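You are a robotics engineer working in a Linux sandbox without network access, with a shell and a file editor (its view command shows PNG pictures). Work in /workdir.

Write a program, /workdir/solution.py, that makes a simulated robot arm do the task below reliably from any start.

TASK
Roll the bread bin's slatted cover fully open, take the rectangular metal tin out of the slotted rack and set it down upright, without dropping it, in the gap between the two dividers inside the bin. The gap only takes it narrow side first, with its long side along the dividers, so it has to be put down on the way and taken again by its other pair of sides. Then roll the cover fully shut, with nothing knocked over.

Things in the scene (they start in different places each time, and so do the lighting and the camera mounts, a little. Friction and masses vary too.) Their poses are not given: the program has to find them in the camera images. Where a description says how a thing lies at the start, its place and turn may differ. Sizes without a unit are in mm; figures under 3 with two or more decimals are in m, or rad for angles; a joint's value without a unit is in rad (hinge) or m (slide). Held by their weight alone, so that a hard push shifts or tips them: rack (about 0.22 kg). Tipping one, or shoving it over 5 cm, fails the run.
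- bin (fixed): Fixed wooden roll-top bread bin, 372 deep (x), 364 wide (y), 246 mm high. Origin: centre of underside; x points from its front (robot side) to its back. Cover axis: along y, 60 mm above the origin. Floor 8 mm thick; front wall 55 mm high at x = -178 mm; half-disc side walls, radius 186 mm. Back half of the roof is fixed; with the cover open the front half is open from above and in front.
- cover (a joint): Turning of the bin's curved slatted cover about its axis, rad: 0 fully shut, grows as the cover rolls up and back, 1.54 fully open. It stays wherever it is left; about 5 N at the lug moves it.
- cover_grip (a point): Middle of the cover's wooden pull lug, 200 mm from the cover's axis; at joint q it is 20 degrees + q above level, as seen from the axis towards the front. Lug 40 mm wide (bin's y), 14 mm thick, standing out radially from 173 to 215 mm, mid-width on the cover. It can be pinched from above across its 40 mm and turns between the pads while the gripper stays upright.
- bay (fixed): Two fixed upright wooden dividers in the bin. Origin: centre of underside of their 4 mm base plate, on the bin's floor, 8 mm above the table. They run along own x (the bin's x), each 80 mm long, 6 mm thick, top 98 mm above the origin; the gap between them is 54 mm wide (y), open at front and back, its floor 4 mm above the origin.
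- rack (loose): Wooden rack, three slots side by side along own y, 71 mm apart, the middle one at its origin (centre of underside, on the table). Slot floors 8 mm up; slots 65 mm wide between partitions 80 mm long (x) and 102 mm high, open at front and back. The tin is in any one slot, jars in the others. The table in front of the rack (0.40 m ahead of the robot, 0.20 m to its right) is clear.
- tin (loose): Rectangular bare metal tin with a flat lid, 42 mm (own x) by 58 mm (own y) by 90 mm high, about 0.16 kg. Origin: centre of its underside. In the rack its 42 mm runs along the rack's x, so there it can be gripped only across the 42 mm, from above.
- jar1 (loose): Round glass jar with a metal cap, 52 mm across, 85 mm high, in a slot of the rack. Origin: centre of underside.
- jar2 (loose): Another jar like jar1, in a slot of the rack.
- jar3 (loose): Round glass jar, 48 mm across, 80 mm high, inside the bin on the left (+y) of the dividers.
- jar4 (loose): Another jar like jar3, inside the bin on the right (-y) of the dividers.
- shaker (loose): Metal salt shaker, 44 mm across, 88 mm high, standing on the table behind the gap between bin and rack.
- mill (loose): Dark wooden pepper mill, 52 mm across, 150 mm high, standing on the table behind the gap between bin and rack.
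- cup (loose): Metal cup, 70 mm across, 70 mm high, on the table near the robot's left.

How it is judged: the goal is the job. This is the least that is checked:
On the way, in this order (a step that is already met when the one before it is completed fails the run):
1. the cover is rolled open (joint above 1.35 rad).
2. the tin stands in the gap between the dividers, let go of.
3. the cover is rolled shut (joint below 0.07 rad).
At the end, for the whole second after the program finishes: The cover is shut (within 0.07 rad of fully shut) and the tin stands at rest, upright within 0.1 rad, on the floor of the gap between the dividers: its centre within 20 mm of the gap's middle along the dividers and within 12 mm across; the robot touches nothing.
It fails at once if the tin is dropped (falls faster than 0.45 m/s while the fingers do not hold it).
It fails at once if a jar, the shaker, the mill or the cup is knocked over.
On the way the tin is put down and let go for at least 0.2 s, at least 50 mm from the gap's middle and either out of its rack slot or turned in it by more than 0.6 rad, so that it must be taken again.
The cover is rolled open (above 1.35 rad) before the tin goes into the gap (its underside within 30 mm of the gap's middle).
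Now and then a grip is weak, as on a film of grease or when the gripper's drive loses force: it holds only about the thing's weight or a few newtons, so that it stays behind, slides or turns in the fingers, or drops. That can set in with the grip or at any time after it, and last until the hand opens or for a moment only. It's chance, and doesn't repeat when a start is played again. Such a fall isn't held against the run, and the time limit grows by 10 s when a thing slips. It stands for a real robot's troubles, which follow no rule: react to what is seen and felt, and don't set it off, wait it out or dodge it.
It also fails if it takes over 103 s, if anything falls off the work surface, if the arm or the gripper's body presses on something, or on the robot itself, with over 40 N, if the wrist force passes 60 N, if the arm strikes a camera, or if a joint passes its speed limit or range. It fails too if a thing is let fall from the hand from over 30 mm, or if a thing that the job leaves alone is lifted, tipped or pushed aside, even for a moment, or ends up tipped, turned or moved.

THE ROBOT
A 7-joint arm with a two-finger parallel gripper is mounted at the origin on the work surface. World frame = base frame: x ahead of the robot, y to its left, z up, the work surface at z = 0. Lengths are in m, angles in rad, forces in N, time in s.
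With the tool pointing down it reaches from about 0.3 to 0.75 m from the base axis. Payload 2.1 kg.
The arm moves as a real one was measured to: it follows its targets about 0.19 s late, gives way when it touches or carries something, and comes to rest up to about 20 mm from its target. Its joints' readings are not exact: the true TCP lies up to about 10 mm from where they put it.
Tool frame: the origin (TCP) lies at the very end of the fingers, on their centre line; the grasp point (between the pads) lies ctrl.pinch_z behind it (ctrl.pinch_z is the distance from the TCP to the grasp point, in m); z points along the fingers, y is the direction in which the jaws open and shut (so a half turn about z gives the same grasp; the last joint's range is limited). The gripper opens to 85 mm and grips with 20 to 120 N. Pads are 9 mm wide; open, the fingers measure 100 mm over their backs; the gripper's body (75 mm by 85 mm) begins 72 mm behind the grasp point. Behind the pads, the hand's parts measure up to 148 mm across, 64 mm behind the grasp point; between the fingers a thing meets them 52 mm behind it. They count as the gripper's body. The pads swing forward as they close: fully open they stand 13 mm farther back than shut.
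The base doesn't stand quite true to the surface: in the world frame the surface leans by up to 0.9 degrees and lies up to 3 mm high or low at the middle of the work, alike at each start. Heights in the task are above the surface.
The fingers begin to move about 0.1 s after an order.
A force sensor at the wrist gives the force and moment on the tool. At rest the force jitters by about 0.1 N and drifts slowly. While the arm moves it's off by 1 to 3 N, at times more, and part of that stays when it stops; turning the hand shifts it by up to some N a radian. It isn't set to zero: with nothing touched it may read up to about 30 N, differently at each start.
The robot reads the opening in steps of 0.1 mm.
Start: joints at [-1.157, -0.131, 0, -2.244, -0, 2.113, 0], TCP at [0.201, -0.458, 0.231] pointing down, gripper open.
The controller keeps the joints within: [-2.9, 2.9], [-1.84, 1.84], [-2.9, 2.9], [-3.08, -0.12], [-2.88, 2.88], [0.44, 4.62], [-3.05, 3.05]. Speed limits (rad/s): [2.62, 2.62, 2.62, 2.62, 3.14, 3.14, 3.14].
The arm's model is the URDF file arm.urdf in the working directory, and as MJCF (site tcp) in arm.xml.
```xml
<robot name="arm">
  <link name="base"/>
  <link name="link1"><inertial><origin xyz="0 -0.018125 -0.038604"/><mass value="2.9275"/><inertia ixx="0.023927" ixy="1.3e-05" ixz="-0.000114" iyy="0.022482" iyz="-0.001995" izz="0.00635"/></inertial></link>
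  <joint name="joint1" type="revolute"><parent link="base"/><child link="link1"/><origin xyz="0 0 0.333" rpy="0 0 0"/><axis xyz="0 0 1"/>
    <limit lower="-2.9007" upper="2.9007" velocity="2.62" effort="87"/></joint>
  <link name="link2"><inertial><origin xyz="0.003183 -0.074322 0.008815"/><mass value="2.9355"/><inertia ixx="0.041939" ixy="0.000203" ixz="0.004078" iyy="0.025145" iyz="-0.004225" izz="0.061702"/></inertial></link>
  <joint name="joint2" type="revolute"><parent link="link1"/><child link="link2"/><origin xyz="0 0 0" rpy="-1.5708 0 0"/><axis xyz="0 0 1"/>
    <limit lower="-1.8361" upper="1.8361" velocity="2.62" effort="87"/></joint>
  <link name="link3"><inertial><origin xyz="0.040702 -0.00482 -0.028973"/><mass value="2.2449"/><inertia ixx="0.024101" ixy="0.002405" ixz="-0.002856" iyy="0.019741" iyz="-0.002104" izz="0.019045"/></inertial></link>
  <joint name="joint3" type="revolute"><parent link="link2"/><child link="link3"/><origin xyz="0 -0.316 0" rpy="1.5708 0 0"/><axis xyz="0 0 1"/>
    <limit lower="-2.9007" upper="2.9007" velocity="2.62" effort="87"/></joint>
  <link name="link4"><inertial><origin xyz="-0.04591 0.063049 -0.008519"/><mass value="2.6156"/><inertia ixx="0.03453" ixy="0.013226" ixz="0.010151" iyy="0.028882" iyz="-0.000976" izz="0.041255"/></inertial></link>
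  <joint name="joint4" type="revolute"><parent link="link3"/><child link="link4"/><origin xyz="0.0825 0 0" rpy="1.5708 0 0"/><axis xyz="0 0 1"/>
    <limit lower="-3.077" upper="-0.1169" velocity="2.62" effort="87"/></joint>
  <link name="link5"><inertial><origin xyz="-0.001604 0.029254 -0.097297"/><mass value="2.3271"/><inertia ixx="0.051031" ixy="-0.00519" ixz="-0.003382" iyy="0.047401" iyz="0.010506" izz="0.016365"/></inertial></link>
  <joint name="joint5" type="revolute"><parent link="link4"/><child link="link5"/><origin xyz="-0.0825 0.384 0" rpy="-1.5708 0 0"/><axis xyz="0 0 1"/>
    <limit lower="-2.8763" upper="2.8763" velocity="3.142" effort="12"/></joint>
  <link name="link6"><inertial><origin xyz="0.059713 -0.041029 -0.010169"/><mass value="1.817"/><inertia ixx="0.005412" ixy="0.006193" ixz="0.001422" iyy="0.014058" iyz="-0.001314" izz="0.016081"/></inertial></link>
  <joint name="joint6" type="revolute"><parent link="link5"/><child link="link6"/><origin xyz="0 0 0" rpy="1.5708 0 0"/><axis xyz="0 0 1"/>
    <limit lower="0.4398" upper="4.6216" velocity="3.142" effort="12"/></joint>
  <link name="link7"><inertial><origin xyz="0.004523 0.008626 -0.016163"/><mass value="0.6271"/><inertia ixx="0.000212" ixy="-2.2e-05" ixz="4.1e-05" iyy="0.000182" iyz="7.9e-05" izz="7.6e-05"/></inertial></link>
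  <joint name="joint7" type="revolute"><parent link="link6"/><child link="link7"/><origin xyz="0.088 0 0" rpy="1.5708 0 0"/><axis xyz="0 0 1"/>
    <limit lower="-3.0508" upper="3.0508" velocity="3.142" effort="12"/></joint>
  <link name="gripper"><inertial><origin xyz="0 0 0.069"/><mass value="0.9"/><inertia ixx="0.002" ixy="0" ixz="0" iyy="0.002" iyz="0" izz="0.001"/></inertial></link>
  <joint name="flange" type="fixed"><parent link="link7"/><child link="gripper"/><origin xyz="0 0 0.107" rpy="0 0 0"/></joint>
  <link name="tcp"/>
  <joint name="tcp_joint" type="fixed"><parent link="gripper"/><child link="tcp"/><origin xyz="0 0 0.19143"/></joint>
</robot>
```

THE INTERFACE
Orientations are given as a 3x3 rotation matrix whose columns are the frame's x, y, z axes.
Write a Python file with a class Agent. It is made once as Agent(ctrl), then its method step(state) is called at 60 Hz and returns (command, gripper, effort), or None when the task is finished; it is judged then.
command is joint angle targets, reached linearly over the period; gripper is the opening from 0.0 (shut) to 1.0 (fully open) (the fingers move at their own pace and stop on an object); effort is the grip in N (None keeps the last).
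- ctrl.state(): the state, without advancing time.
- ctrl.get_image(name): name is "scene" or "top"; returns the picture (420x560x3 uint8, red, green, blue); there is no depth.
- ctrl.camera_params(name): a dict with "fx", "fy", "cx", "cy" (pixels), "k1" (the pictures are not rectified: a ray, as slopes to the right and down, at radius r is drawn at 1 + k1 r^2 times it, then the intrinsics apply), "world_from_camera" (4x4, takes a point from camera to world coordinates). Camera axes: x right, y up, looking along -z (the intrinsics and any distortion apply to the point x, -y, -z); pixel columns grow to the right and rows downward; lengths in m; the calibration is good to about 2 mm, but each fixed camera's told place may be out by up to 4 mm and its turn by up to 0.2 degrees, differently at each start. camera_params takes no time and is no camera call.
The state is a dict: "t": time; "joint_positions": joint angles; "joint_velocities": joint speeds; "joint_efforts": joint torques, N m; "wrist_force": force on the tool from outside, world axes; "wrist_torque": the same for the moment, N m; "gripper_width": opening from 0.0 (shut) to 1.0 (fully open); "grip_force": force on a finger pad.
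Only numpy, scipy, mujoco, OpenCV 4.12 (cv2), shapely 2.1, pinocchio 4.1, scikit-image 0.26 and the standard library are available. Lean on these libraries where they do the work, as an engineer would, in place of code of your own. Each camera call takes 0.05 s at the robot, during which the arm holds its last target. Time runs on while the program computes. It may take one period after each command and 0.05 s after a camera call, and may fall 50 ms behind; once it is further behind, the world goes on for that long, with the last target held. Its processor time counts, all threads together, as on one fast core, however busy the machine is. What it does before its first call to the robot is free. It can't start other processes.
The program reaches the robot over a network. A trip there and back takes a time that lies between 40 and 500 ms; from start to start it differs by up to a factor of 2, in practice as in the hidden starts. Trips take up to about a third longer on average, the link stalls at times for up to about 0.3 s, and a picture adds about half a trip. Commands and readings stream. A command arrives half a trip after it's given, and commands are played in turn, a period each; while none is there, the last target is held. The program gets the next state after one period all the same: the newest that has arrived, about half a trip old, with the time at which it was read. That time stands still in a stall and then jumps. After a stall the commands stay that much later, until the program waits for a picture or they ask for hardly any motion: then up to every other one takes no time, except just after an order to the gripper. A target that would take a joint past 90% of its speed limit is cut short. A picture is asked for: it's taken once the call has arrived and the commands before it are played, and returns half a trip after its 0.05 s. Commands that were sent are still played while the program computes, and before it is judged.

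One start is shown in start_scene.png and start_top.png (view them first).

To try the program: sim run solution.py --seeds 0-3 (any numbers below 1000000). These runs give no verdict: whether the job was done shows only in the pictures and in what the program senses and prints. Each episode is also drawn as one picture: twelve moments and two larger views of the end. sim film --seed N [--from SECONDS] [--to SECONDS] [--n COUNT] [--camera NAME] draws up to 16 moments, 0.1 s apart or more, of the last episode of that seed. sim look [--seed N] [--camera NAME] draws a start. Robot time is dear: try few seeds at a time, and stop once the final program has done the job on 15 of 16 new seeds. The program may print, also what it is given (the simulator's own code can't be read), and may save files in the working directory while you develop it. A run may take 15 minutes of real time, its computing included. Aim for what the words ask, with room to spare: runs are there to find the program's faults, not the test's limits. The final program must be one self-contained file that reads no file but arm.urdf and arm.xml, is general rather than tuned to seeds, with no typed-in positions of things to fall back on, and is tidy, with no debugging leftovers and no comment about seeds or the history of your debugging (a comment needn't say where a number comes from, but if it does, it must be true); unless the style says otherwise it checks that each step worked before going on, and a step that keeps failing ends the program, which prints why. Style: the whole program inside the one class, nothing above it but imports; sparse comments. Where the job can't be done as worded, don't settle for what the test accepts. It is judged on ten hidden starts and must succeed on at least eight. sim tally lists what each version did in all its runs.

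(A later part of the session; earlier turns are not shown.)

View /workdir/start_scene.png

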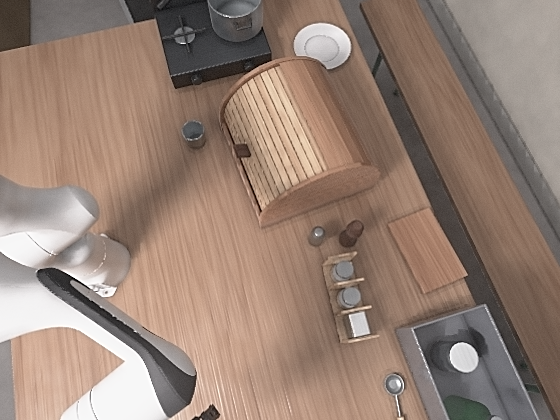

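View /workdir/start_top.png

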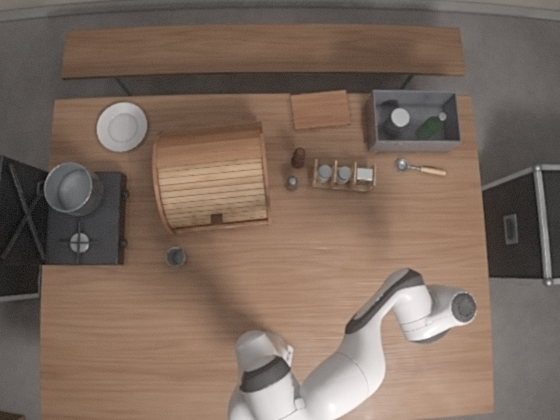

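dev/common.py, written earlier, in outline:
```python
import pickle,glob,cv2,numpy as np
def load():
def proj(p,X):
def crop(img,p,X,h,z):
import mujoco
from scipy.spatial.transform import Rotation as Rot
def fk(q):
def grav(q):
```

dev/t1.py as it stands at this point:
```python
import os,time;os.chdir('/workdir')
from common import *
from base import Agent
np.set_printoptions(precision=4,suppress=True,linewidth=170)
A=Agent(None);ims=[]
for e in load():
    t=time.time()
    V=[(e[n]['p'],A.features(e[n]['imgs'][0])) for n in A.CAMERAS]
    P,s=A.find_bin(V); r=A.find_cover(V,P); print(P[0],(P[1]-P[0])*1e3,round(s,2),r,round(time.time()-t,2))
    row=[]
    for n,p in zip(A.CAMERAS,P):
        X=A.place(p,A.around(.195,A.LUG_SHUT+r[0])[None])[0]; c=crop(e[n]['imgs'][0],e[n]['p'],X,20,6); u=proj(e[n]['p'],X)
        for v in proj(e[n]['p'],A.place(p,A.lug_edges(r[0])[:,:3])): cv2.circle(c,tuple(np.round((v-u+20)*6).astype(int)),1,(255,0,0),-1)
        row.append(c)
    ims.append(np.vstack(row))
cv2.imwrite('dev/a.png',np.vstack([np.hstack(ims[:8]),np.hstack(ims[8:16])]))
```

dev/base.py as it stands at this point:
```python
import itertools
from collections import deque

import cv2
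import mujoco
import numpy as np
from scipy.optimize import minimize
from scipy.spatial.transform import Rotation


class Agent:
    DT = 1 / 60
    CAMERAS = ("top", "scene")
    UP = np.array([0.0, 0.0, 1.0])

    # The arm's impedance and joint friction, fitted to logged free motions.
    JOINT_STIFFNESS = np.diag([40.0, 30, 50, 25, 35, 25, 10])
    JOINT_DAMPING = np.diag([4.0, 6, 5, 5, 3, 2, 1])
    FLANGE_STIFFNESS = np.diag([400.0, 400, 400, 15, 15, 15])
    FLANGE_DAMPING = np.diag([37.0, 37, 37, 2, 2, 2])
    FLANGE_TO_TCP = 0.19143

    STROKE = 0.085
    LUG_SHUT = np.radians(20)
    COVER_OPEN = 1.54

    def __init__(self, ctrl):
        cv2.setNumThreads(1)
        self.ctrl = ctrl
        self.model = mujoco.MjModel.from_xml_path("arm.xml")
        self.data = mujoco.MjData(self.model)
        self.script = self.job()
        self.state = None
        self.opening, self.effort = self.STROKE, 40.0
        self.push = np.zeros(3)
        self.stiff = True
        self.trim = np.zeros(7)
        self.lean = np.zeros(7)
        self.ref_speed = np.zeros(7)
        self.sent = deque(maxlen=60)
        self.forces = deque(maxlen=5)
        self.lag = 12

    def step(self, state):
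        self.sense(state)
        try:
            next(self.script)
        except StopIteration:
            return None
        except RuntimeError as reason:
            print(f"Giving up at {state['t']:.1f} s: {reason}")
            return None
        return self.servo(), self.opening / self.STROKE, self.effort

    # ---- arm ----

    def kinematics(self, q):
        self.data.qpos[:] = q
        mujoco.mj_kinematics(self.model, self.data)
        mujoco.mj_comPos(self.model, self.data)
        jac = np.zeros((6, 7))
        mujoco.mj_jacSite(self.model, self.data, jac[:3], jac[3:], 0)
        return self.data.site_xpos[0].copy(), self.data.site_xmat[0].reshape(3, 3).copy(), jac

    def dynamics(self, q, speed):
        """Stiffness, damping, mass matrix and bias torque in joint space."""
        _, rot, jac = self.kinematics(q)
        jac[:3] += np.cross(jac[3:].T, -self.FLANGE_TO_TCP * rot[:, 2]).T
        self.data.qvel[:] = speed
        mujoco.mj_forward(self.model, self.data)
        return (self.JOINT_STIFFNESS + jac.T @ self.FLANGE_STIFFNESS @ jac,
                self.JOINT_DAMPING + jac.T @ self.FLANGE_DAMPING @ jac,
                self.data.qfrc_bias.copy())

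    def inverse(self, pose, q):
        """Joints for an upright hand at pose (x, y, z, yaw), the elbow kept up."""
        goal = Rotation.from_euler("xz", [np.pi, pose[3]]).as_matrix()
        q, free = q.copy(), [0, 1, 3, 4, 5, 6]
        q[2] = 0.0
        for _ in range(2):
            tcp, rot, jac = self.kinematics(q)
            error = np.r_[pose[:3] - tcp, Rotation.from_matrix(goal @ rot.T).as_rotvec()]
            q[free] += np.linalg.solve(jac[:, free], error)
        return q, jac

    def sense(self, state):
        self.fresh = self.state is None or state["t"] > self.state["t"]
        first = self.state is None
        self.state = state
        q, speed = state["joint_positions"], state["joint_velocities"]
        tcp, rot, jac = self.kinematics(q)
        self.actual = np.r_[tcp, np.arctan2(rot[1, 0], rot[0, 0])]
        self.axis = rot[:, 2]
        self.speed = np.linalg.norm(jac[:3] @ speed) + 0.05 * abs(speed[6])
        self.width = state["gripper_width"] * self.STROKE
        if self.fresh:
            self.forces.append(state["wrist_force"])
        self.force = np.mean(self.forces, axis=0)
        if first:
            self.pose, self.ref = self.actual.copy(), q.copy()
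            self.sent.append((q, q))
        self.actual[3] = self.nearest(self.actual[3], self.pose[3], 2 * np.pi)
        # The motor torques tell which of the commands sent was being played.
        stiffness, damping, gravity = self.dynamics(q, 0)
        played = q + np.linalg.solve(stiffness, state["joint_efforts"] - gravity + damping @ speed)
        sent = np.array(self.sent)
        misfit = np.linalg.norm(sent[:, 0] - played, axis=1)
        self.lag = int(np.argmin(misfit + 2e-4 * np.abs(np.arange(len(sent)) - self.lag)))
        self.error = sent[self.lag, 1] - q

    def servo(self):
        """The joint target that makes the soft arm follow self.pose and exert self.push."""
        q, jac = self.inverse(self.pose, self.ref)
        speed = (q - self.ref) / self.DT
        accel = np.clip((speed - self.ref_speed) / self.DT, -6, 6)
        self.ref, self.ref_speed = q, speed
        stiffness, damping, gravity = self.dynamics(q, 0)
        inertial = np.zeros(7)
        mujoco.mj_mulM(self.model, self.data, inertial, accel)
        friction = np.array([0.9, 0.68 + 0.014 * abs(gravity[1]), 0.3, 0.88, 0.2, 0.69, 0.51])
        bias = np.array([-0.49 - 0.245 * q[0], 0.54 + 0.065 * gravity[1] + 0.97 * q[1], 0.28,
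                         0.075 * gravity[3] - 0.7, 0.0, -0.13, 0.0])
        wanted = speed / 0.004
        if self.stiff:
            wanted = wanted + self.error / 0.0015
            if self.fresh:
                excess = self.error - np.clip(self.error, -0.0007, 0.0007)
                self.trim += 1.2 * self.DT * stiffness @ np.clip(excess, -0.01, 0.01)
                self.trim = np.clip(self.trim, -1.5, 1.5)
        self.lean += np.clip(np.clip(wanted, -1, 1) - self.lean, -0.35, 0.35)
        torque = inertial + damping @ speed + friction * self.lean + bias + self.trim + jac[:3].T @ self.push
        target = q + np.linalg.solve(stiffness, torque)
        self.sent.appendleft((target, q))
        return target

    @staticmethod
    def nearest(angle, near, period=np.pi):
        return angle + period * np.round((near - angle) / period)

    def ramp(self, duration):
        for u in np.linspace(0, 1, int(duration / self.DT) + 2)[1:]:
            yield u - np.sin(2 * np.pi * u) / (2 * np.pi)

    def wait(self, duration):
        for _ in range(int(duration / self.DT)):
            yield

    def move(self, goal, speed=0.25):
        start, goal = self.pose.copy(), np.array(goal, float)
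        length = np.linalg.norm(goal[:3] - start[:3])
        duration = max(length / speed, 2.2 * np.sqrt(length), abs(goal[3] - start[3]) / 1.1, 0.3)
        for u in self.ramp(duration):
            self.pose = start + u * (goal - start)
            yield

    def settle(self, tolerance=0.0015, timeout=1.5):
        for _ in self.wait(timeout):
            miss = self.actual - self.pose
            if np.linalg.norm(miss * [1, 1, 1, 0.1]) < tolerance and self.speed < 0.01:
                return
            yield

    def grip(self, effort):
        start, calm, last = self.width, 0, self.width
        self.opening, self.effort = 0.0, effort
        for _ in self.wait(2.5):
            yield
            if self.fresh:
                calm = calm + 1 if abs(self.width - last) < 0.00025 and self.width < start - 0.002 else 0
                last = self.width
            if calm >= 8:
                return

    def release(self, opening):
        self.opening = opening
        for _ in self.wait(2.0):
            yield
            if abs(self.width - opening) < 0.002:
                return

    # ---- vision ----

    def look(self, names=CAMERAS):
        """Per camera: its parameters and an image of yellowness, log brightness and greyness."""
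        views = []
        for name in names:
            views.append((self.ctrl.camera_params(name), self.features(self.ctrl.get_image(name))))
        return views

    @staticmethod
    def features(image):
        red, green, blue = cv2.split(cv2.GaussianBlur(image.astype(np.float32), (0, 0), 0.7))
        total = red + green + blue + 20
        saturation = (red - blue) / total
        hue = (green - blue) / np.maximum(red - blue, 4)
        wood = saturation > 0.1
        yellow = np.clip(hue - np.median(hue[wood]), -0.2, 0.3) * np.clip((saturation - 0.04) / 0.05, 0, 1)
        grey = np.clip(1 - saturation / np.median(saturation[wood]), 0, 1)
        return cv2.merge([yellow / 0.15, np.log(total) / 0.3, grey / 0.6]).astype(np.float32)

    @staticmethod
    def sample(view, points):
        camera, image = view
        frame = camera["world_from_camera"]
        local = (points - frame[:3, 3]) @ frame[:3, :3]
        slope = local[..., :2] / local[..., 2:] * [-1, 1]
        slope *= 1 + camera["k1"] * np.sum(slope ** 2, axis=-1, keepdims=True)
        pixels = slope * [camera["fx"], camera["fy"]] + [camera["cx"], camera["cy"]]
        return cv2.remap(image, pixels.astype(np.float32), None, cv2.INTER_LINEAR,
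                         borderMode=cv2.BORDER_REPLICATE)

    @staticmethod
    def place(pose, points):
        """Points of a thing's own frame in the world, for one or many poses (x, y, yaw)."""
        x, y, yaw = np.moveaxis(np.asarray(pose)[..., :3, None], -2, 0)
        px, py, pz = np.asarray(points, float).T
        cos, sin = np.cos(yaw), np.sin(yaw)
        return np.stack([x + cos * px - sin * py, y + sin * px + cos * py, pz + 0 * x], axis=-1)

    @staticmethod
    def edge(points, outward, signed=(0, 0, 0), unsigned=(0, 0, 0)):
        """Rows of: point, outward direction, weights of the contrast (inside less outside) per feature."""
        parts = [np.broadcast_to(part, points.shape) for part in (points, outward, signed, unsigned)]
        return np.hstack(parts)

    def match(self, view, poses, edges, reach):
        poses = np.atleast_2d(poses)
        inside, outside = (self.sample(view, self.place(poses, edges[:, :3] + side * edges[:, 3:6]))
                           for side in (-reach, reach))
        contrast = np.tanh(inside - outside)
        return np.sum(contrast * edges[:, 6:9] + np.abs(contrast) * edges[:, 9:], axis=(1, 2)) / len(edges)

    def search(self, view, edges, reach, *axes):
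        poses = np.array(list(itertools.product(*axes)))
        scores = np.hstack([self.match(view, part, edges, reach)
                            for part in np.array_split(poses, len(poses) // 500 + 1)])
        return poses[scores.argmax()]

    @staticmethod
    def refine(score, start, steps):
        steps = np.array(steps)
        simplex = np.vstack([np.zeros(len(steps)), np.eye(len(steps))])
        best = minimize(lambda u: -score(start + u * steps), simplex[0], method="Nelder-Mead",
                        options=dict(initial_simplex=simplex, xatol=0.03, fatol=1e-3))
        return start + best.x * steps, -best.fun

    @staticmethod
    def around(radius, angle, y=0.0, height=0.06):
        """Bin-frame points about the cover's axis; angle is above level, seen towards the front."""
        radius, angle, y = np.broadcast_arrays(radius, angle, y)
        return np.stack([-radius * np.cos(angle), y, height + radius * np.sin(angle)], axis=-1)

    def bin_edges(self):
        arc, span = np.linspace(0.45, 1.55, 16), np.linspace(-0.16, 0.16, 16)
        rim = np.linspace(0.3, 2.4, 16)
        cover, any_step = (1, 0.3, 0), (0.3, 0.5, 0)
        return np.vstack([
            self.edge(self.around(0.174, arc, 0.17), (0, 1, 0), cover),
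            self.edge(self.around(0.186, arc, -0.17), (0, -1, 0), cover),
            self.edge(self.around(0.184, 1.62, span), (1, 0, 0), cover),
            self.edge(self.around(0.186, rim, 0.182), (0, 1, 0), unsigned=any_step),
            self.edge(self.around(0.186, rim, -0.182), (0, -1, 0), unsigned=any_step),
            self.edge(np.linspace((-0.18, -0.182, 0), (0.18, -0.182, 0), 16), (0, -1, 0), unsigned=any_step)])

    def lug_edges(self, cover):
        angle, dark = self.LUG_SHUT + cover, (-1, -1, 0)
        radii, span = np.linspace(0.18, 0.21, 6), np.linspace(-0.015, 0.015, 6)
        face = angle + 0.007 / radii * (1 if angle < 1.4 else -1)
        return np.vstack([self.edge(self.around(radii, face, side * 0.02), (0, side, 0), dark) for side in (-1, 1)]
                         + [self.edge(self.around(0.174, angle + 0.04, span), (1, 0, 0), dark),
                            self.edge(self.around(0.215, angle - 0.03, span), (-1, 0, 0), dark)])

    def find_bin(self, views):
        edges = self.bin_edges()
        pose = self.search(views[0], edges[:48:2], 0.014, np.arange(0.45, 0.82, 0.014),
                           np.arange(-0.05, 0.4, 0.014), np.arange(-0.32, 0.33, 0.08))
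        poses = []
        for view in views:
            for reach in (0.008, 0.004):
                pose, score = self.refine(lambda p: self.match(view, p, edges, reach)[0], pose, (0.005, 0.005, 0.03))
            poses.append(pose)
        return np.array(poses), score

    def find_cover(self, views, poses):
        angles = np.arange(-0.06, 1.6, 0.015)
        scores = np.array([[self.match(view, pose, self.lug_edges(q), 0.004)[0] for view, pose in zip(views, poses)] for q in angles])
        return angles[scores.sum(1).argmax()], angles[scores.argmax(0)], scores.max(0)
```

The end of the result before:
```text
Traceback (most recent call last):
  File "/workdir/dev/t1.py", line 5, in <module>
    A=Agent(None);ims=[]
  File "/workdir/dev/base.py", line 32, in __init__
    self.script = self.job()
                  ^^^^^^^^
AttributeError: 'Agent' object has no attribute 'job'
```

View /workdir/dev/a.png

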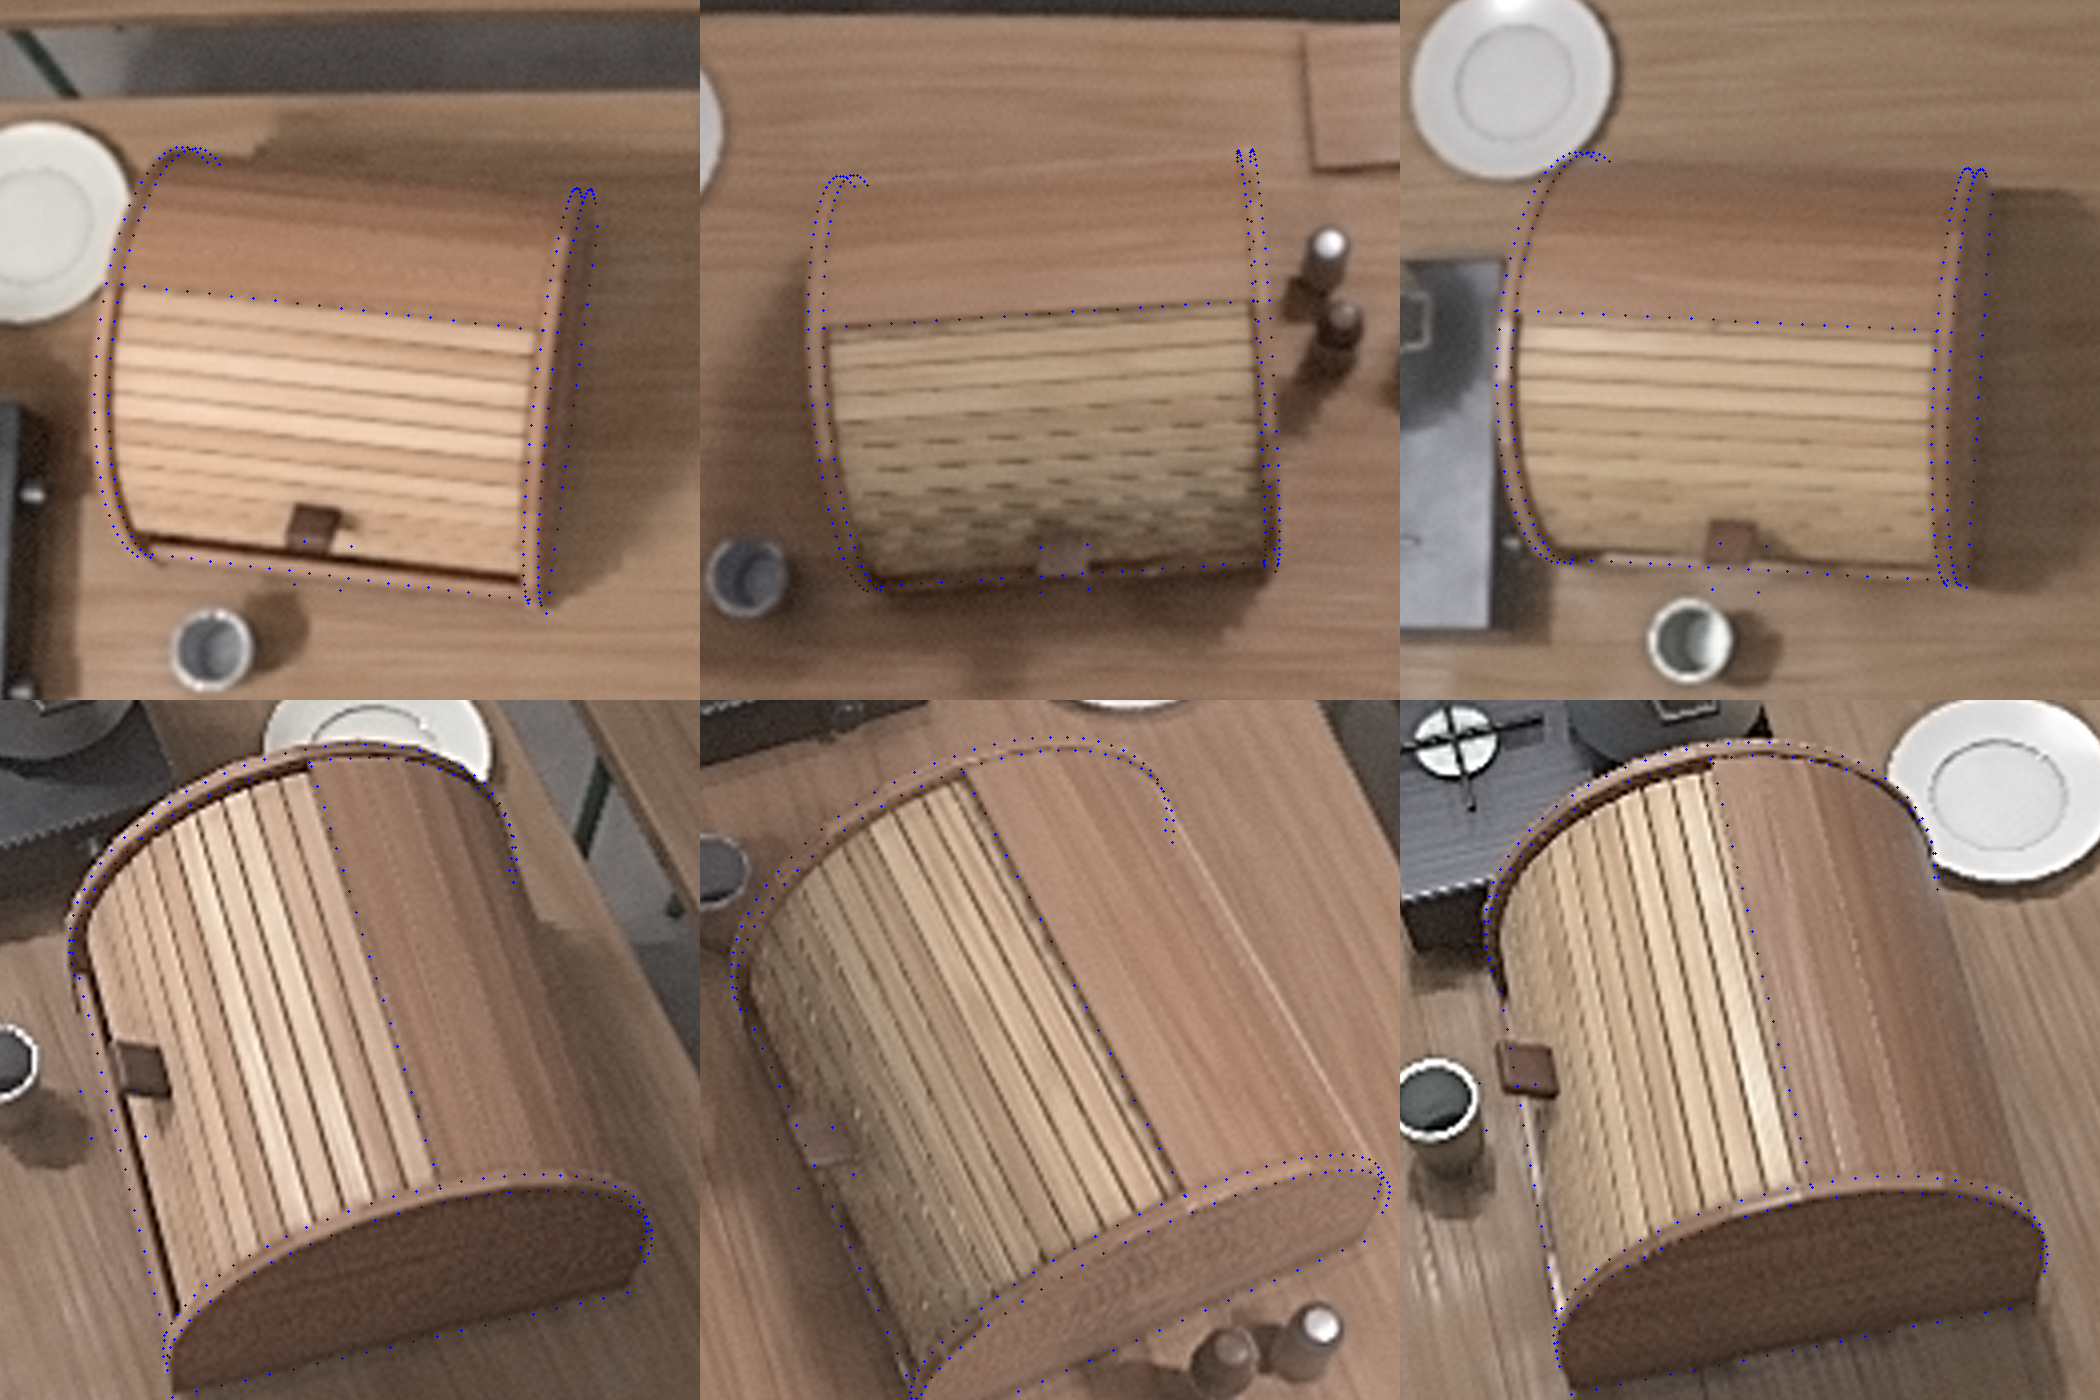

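```bash
cd /workdir; sed -i 's/^A=Agent(None)/Agent.job=lambda s:None;A=Agent(None)/' dev/t1.py; python3 dev/t1.py
```

View /workdir/dev/a.png

```text
[ 0.6304  0.2248 -0.0991] [-7.8146  0.9974 -1.5748] 0.47 (np.float64(0.09), array([0.105, 0.09 ]), array([0.9511, 1.1178])) 0.11
[ 0.6743  0.2126 -0.1212] [-5.7977 -1.6664  6.8068] 0.43 (np.float64(0.26999999999999996), array([0.255, 0.27 ]), array([1.205, 1.11 ])) 0.11
[0.5882 0.1287 0.0122] [-2.0958  2.567   9.9016] 0.48 (np.float64(0.26999999999999996), array([0.27, 0.27]), array([0.9613, 0.6833])) 0.1
[0.6695 0.1295 0.105 ] [ 1.4806 -7.403   4.5297] 0.63 (np.float64(0.16499999999999998), array([0.165, 0.165]), array([1.0668, 1.2004])) 0.1
[ 0.646   0.1811 -0.055 ] [-2.263  -1.5131  7.3906] 0.5 (np.float64(0.16499999999999998), array([0.18 , 0.165]), array([1.1862, 1.2096])) 0.1
[ 0.6605  0.2095 -0.0697] [1.5002 0.0879 3.5246] 0.43 (np.float64(0.09), array([0.09, 0.09]), array([0.3663, 0.3598])) 0.1
[ 0.6371  0.1334 -0.1099] [-1.8774  4.7439  5.1981] 0.39 (np.float64(0.045), array([0.075, 0.045]), array([0.9621, 0.8883])) 0.1
[ 0.5744  0.2235 -0.0348] [3.4141 5.6496 8.4574] 0.43 (np.float64(0.03), array([0.06 , 0.015]), array([0.811 , 0.8773])) 0.1
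[0.6644 0.1937 0.0682] [ 1.6951 -3.9364 -2.0328] 0.36 (np.float64(0.18), array([0.165, 0.18 ]), array([1.2762, 1.0298])) 0.1
[0.6267 0.1431 0.0974] [  2.5382   7.7362 -36.0116] 0.36 (np.float64(0.22499999999999998), array([0.3  , 0.225]), array([0.7423, 1.3478])) 0.1
[ 0.7043  0.1459 -0.0908] [0.7875 3.6727 2.7581] 0.45 (np.float64(0.18), array([0.18 , 0.195]), array([1.0844, 0.9831])) 0.09
[ 0.6668  0.1331 -0.1059] [ -0.6128  -2.1028 -10.8297] 0.4 (np.float64(0.09), array([0.105, 0.09 ]), array([1.0337, 1.1615])) 0.1
[0.6031 0.1137 0.082 ] [ 0.9187 -0.6733  2.4831] 0.34 (np.float64(0.135), array([0.27 , 1.095]), array([0.3853, 0.3139])) 0.1
[ 0.6674  0.1418 -0.0897] [-0.2165 -7.6038 11.4677] 0.26 (np.float64(0.24), array([0.225, 0.255]), array([0.8439, 0.5281])) 0.1
[ 0.55    0.2783 -0.0607] [-4.9369 -2.049   3.1936] 0.48 (np.float64(0.21000000000000002), array([0.21, 0.21]), array([0.8846, 1.2794])) 0.1
[ 0.6333  0.1813 -0.116 ] [ 5.8928 -4.4958  5.7861] 0.38 (np.float64(0.16499999999999998), array([0.18 , 0.165]), array([0.5708, 0.75  ])) 0.1
```

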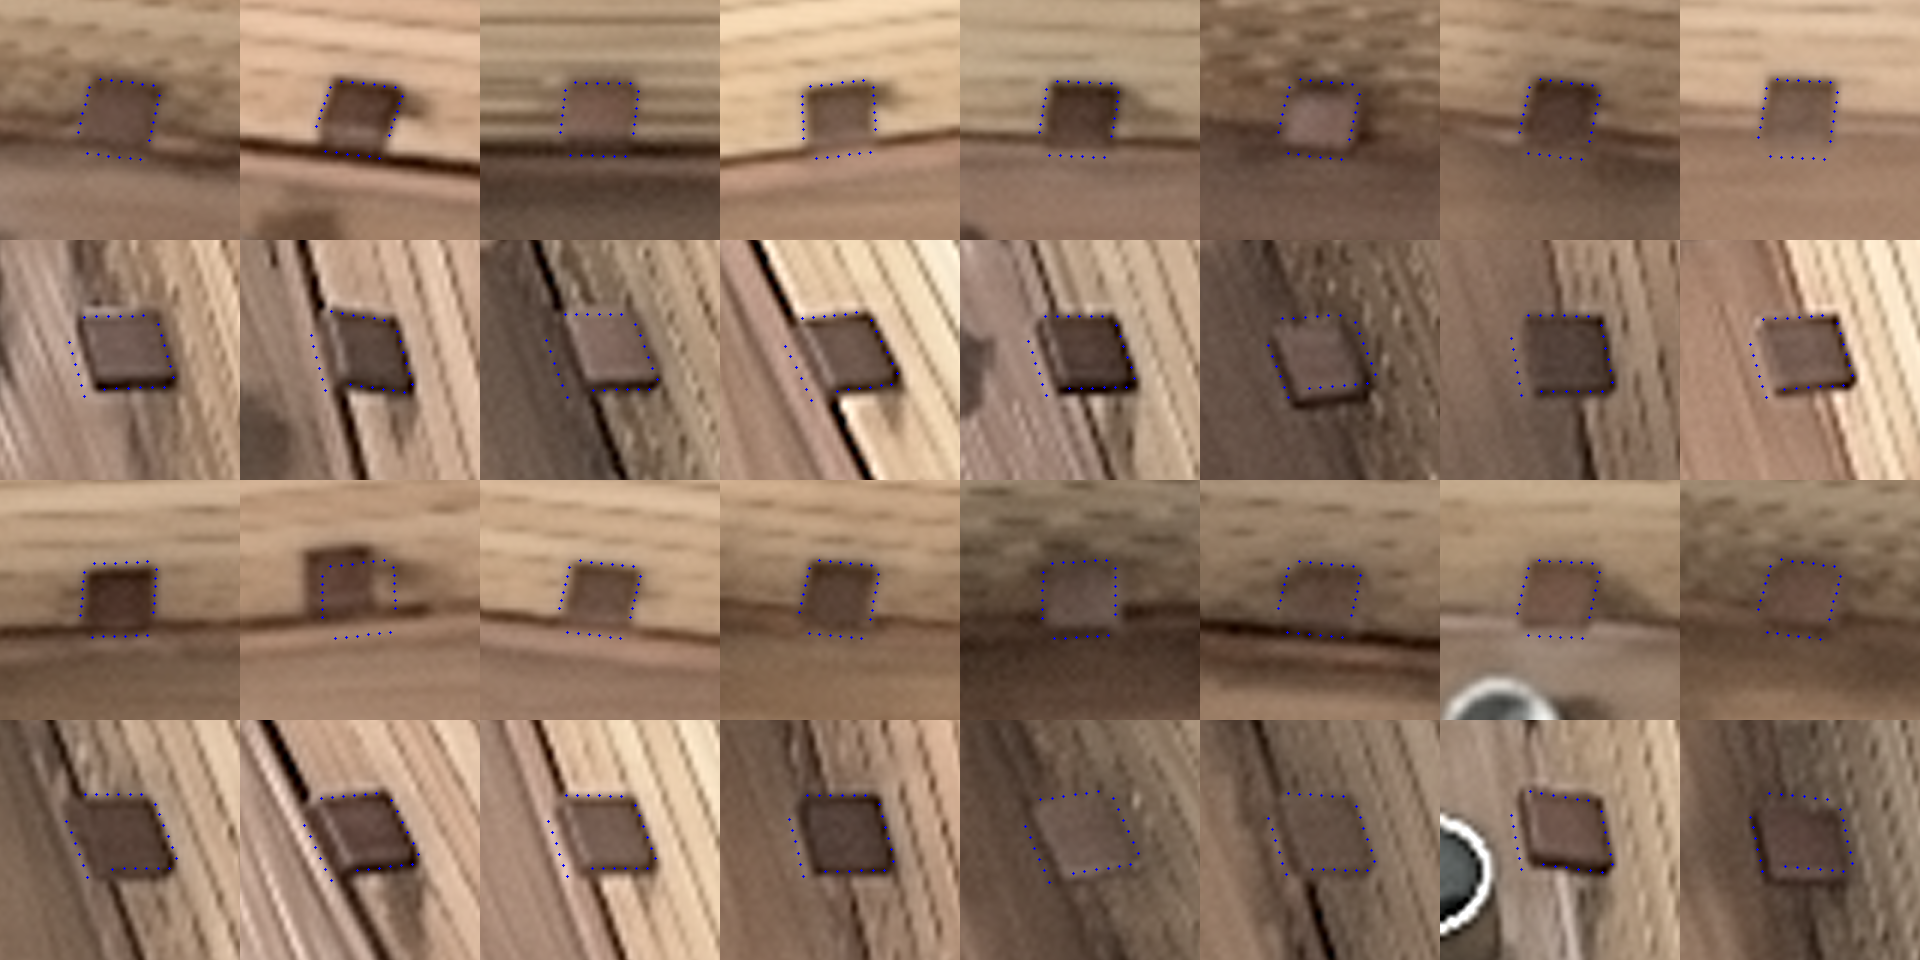

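```bash
cd /workdir; cat > dev/t2.py <<'E'
import os,time;os.chdir('/workdir')
from common import *
from base import Agent
np.set_printoptions(precision=4,suppress=True,linewidth=170)
Agent.job=lambda s:None;A=Agent(None)
acc={}
for i,e in enumerate(load()):
    if i==9: continue
    V=[(e[n]['p'],A.features(np.mean(e[n]['imgs'],0))) for n in A.CAMERAS]
    P,s=A.find_bin(V); q=A.find_cover(V,P)[0]
    for n,p in zip(A.CAMERAS,P):
        v=(e[n]['p'],np.mean(e[n]['imgs'],0).astype(np.float32)[:,:,::-1].copy())
        a,y=np.meshgrid(np.arange(-.1,3.1,.005),np.arange(-.22,.22,.001))
        def S(X): return A.sample(v,A.place(p,X.reshape(-1,3)).reshape(X.shape))
        acc.setdefault((n,0),[]).append(S(A.around(.186,a,y)))
        acc.setdefault((n,1),[]).append(S(A.around(.174,a+q,y)))
        x,z=np.meshgrid(np.arange(-.32,.32,.001)[:640],np.arange(.34,-.1,-.001)[:440])
        acc.setdefault((n,2),[]).append(S(np.dstack([x,x*0-.182,z])) if n=='scene' else S(np.dstack([x,z-.12,z*0+.055])))
rows=[]
for n in A.CAMERAS:
    r=[np.clip(np.mean(acc[n,k],0)*1.7-70,0,255).astype(np.uint8) for k in range(3)]
    for yy in (-.182,-.17,.17,.182):
        for xx in range(0,640,16): r[0][int(round((yy+.22)*1000)),xx]=(255,0,0)
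    r[0][::8,int((np.pi/2+.1)/.005)]=(255,0,0); r[1][::8,int((.349+.1)/.005)]=(255,0,0)
    if n=='scene':
        for a in np.linspace(0,np.pi,60): r[2][int(round(280-186*np.sin(a))),int(round(320+186*np.cos(a)))]=(255,0,0)
        r[2][340,134:506:8]=(255,0,0);r[2][280:340:6,134]=(255,0,0);r[2][280:340:6,506]=(255,0,0)
    else: r[2][::8,320-178]=(255,0,0);r[2][::8,320-186]=(255,0,0)
    rows.append(np.hstack(r))
cv2.imwrite('dev/a.png',np.vstack(rows))
E
python3 dev/t2.py
```

View /workdir/dev/a.png

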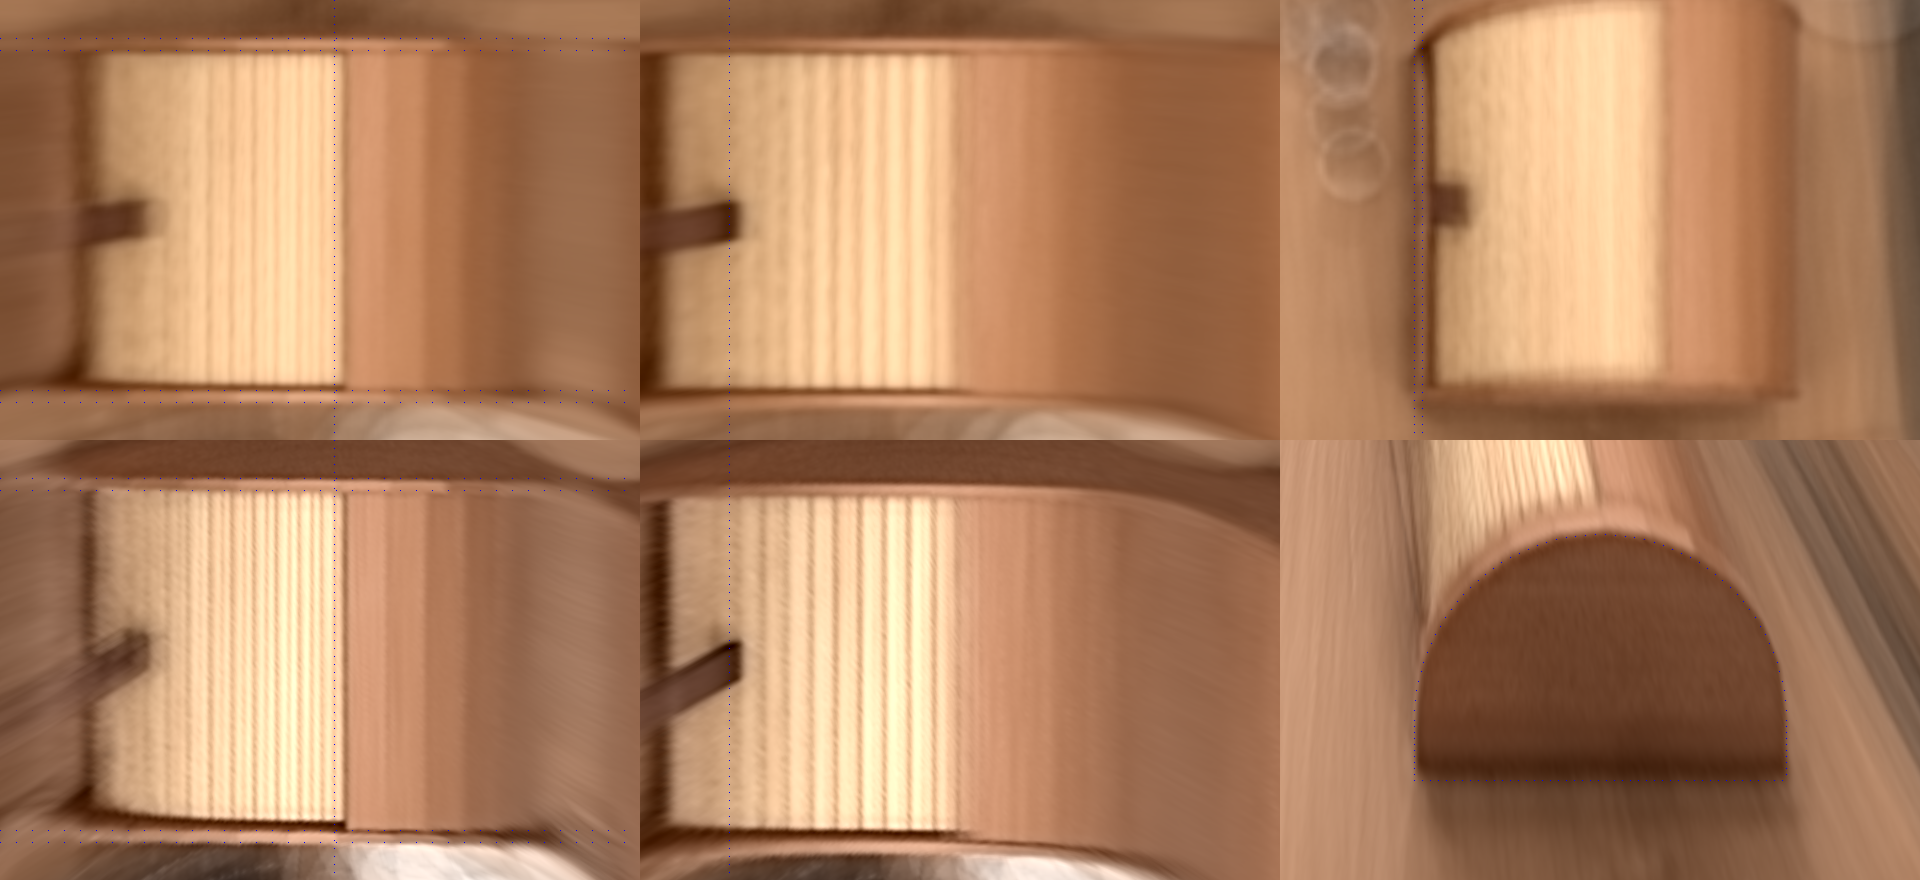

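```bash
cd /workdir; python3 - <<'E'
s=open('dev/base.py').read()
s=s.replace('''"""Joints for an upright hand at pose (x, y, z, yaw), the elbow kept up."""
        goal = Rotation.from_euler("xz", [np.pi, pose[3]]).as_matrix()''','''"""Joints for the hand at pose (x, y, z, yaw, tilt about the jaw axis), the elbow kept up."""
        goal = self.frame(pose)''')
s=s.replace('''    def inverse(self''','''    @staticmethod
    def frame(pose):
        return Rotation.from_euler("xyz", [np.pi, -pose[4], pose[3]]).as_matrix()

    def inverse(self''')
s=s.replace("np.r_[tcp, np.arctan2(rot[1, 0], rot[0, 0])]","np.r_[tcp, np.arctan2(rot[0, 1], -rot[1, 1]), np.arctan2(rot[2, 0], -rot[2, 2])]")
s=s.replace("[1, 1, 1, 0.1]","[1, 1, 1, 0.1, 0.1]")
s=s.replace("self.around(0.184, 1.62, span)","self.around(0.184, 1.61, span)")
s=s.replace("angle, dark = self.LUG_SHUT + cover, (-1, -1, 0)","angle, dark = self.LUG_SHUT + cover, (-1, -0.5, 0)")
s=s.replace("for reach in (0.008, 0.004):\n                pose, score","for reach in (0.012, 0.007, 0.004):\n                pose, score")
open('dev/base.py','w').write(s)
E
cat > dev/exp1.txt <<'E'

    def job(self):
        views = self.look()
        poses, score = self.find_bin(views)
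        cover = self.find_cover(views, poses)[0]
        print(poses, cover)
        bin_ = poses.mean(0)
        tilt = 0.25
        axis = self.frame([0,0,0,bin_[2],tilt])[:,2]
        a0 = self.LUG_SHUT + cover
        lug = lambda a: self.place(bin_, self.around(0.203, a)[None])[0]
        grasp = np.r_[lug(a0) + 0.009*axis, bin_[2], tilt]
        self.opening = 0.07
        yield from self.move(grasp - np.r_[0.07*axis,0,0] + [0,0,0.03,0,0], 0.3)
        yield from self.settle()
        yield from self.move(grasp, 0.06)
        yield from self.settle()
        self.look(("scene",))
        zero = self.force.copy()
        self.stiff = False
        yield from self.grip(25)
        base = self.actual.copy(); base[3:] = grasp[3:]
        shift = np.zeros(3)
        a1 = self.LUG_SHUT + self.COVER_OPEN + 0.1
        for u in self.ramp(7):
            a = a0 + u*(a1-a0)
            tangent = (lug(a+0.01)-lug(a-0.01))/0.00406
            f = self.force - zero
            shift += 0.0012*self.DT*(f - tangent*(f@tangent))
            self.push = 4*tangent*min(1,u*50)
            self.pose = base + np.r_[lug(a)-lug(a0)+shift,0,0]
            if np.linalg.norm(f) > 22: break
            yield
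        yield from self.wait(0.6)
        self.look(("scene",))
        print(shift, self.force-zero)
        self.push = np.zeros(3)
        yield from self.move(self.actual)
        yield from self.wait(0.3)
        yield from self.release(0.07)
        self.stiff = True
        yield from self.move(self.pose - np.r_[0.06*axis,0,0])
        yield from self.move([0.4,-0.2,0.3,-0.5,0])
        yield from self.settle()
        views = self.look()
        print(self.find_cover(views, poses))
E
cat > dev/wrap.txt <<'E'


import pickle as _pk, time as _tm
_Base = Agent
class _Ctrl:
    def __init__(s, c, a): s.c, s.a = c, a; s.pinch_z = c.pinch_z
    def camera_params(s, n): return s.c.camera_params(n)
    def state(s): return s.c.state()
    def get_image(s, n):
        im = s.c.get_image(n); s.a._ims.append((len(s.a._log), n, im, s.c.camera_params(n))); return im
class Agent(_Base):
    def __init__(s, ctrl):
        s._log, s._ims = [], []
        _Base.__init__(s, _Ctrl(ctrl, s))
    def step(s, st):
        r = _Base.step(s, st)
        g = s.script; names = []
        while g is not None and hasattr(g, 'gi_code'): names.append(g.gi_code.co_name); g = g.gi_yieldfrom
        s._log.append(dict(st=st, pose=s.pose.copy(), actual=s.actual.copy(), err=s.error.copy(), lag=s.lag, trim=s.trim.copy(), ref=s.sent[s.lag][1], cmd=None if r is None else r[0], where=names, opening=s.opening))
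        if r is None:
            fn = '/workdir/dev/log/r%d.pkl' % (_tm.time_ns()//1000 % 10**11)
            _pk.dump((s._log, s._ims, {k: v for k, v in vars(s).items() if isinstance(v, (np.ndarray, float))}), open(fn, 'wb')); print('log', fn)
        return r
E
cat > dev/pl.py <<'E'
import sys
from common import *
log,ims,V=pickle.load(open(sys.argv[1],'rb'))
a,b=(float(sys.argv[2]),float(sys.argv[3])) if len(sys.argv)>2 else (0,999)
last=None
for l in log:
    w=l['where'][1:2]
    if w!=last: print('%.1f'%l['st']['t'],*w,end='; '); last=w
log=[l for l in log if a<=l['st']['t']<=b]
t=np.array([l['st']['t'] for l in log]);g=lambda k:np.array([l[k] for l in log]);s=lambda k:np.array([l['st'][k] for l in log])
E=np.array([fk(l['st']['joint_positions'])[0]-fk(l['ref'])[0] for l in log])
plot('/workdir/dev/a.png',[('pos',t,g('actual')[:,:3]),('err mm',t,np.clip(E*1e3,-12,12)),('qerr',t,np.clip(g('err'),-.02,.02)),('trim',t,g('trim')),('F',t,s('wrist_force')-s('wrist_force')[0]),('w mm/gf',t,np.c_[s('gripper_width')*85,s('grip_force'),g('lag')])])
E
cat dev/base.py dev/exp1.txt dev/wrap.txt > dev/e1.py; python3 dev/t1.py | cut -c1-200; sim run dev/e1.py --seeds 1-2
```

```text
[ 0.6316  0.2248 -0.0996] [-8.136   1.0561 -2.8835] 0.47 (np.float64(0.09), array([0.09, 0.09]), array([0.6527, 0.7841])) 0.12
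[ 0.676   0.2126 -0.1234] [-6.2041 -1.6212  5.0616] 0.44 (np.float64(0.255), array([0.24, 0.27]), array([0.7247, 0.6624])) 0.11
[0.5898 0.1289 0.0117] [-1.3766  3.2734  7.7982] 0.49 (np.float64(0.255), array([0.27 , 0.255]), array([0.6734, 0.565 ])) 0.11
[0.6705 0.1298 0.1063] [ 2.2898 -7.2647 -1.0367] 0.63 (np.float64(0.15), array([0.15, 0.15]), array([0.6582, 0.7854])) 0.11
[ 0.6469  0.1809 -0.0582] [-1.1041 -1.2286  7.5737] 0.51 (np.float64(0.15), array([0.165, 0.15 ]), array([0.7515, 0.8134])) 0.11
[ 0.6624  0.2094 -0.0709] [0.8642 0.0936 4.1145] 0.43 (np.float64(0.06), array([0.075, 0.015]), array([0.3544, 0.3373])) 0.11
[ 0.6381  0.1335 -0.1093] [-1.6606  4.4102  0.5902] 0.4 (np.float64(0.03), array([0.06, 0.03]), array([0.6111, 0.5849])) 0.11
[ 0.5751  0.2238 -0.0343] [3.6153 5.6459 5.4121] 0.44 (np.float64(0.015), array([0.06 , 0.015]), array([0.4759, 0.5873])) 0.12
[0.666  0.1937 0.0678] [ 0.5681 -3.4327 -0.7763] 0.37 (np.float64(0.16499999999999998), array([0.15 , 0.165]), array([0.812 , 0.6812])) 0.12
[0.6294 0.1438 0.095 ] [  1.079    7.4878 -35.1414] 0.36 (np.float64(0.22499999999999998), array([0.27, 0.21]), array([0.5129, 0.9037])) 0.11
[ 0.7054  0.1461 -0.0909] [ 1.6254  5.2486 12.365 ] 0.45 (np.float64(0.18), array([0.165, 0.18 ]), array([0.6526, 0.6919])) 0.11
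[ 0.6688  0.133  -0.1069] [ -1.0929  -2.1488 -12.6657] 0.41 (np.float64(0.09), array([0.09, 0.09]), array([0.6253, 0.7501])) 0.12
[0.6045 0.114  0.079 ] [ 1.1778 -0.127   6.4177] 0.34 (np.float64(0.12), array([0.105, 0.12 ]), array([0.2891, 0.2573])) 0.12
[ 0.6684  0.1415 -0.0887] [ 0.4214 -6.5145  6.9579] 0.28 (np.float64(0.22499999999999998), array([0.21, 0.24]), array([0.5287, 0.3423])) 0.12
[ 0.5515  0.2784 -0.0618] [-5.6222 -1.9925  3.7609] 0.48 (np.float64(0.21000000000000002), array([0.195, 0.21 ]), array([0.6159, 0.8665])) 0.12
[ 0.6348  0.181  -0.1157] [ 3.6934 -4.2902  7.5052] 0.4 (np.float64(0.16499999999999998), array([0.165, 0.165]), array([0.4497, 0.5822])) 0.11
seed 1: ran (20.85 s, 0.22 s of it while the program computed)
  peaks (forces smoothed over 0.04 s; joint_speed as a share of its limit): {'wrist_N': 12.38, 'joint_speed': 0.59}
  printed:
    [[0.67101263 0.12961847 0.10266602]
     [0.67258834 0.12246839 0.10570447]] 0.15
    [0.00064853 0.00128613 0.00933258] [-10.4312354   -1.53760209   6.04008118]
    (np.float64(0.0), array([-0.03 ,  0.225]), array([0.23526859, 0.23476976]))
    log /workdir/dev/log/r13590960478.pkl
seed 2: ran (20.8 s, 0.22 s of it while the program computed)
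  peaks (forces smoothed over 0.04 s; joint_speed as a share of its limit): {'wrist_N': 13.11, 'joint_speed': 0.71}
  printed:
    [[ 0.63073214  0.22485457 -0.09852415]
     [ 0.62336982  0.22579575 -0.10181237]] 0.09
    [ 0.00030299 -0.00249362  0.00622071] [-11.42776018  -0.33804443   6.23354415]
    (np.float64(1.14), array([1.59 , 1.155]), array([0.27344947, 0.31924164]))
    log /workdir/dev/log/r13591114862.pkl
seed 1 drawn, picture: /workdir/pics/film_20_1.png
seed 2 drawn, picture: /workdir/pics/film_20_2.png
2 run
```

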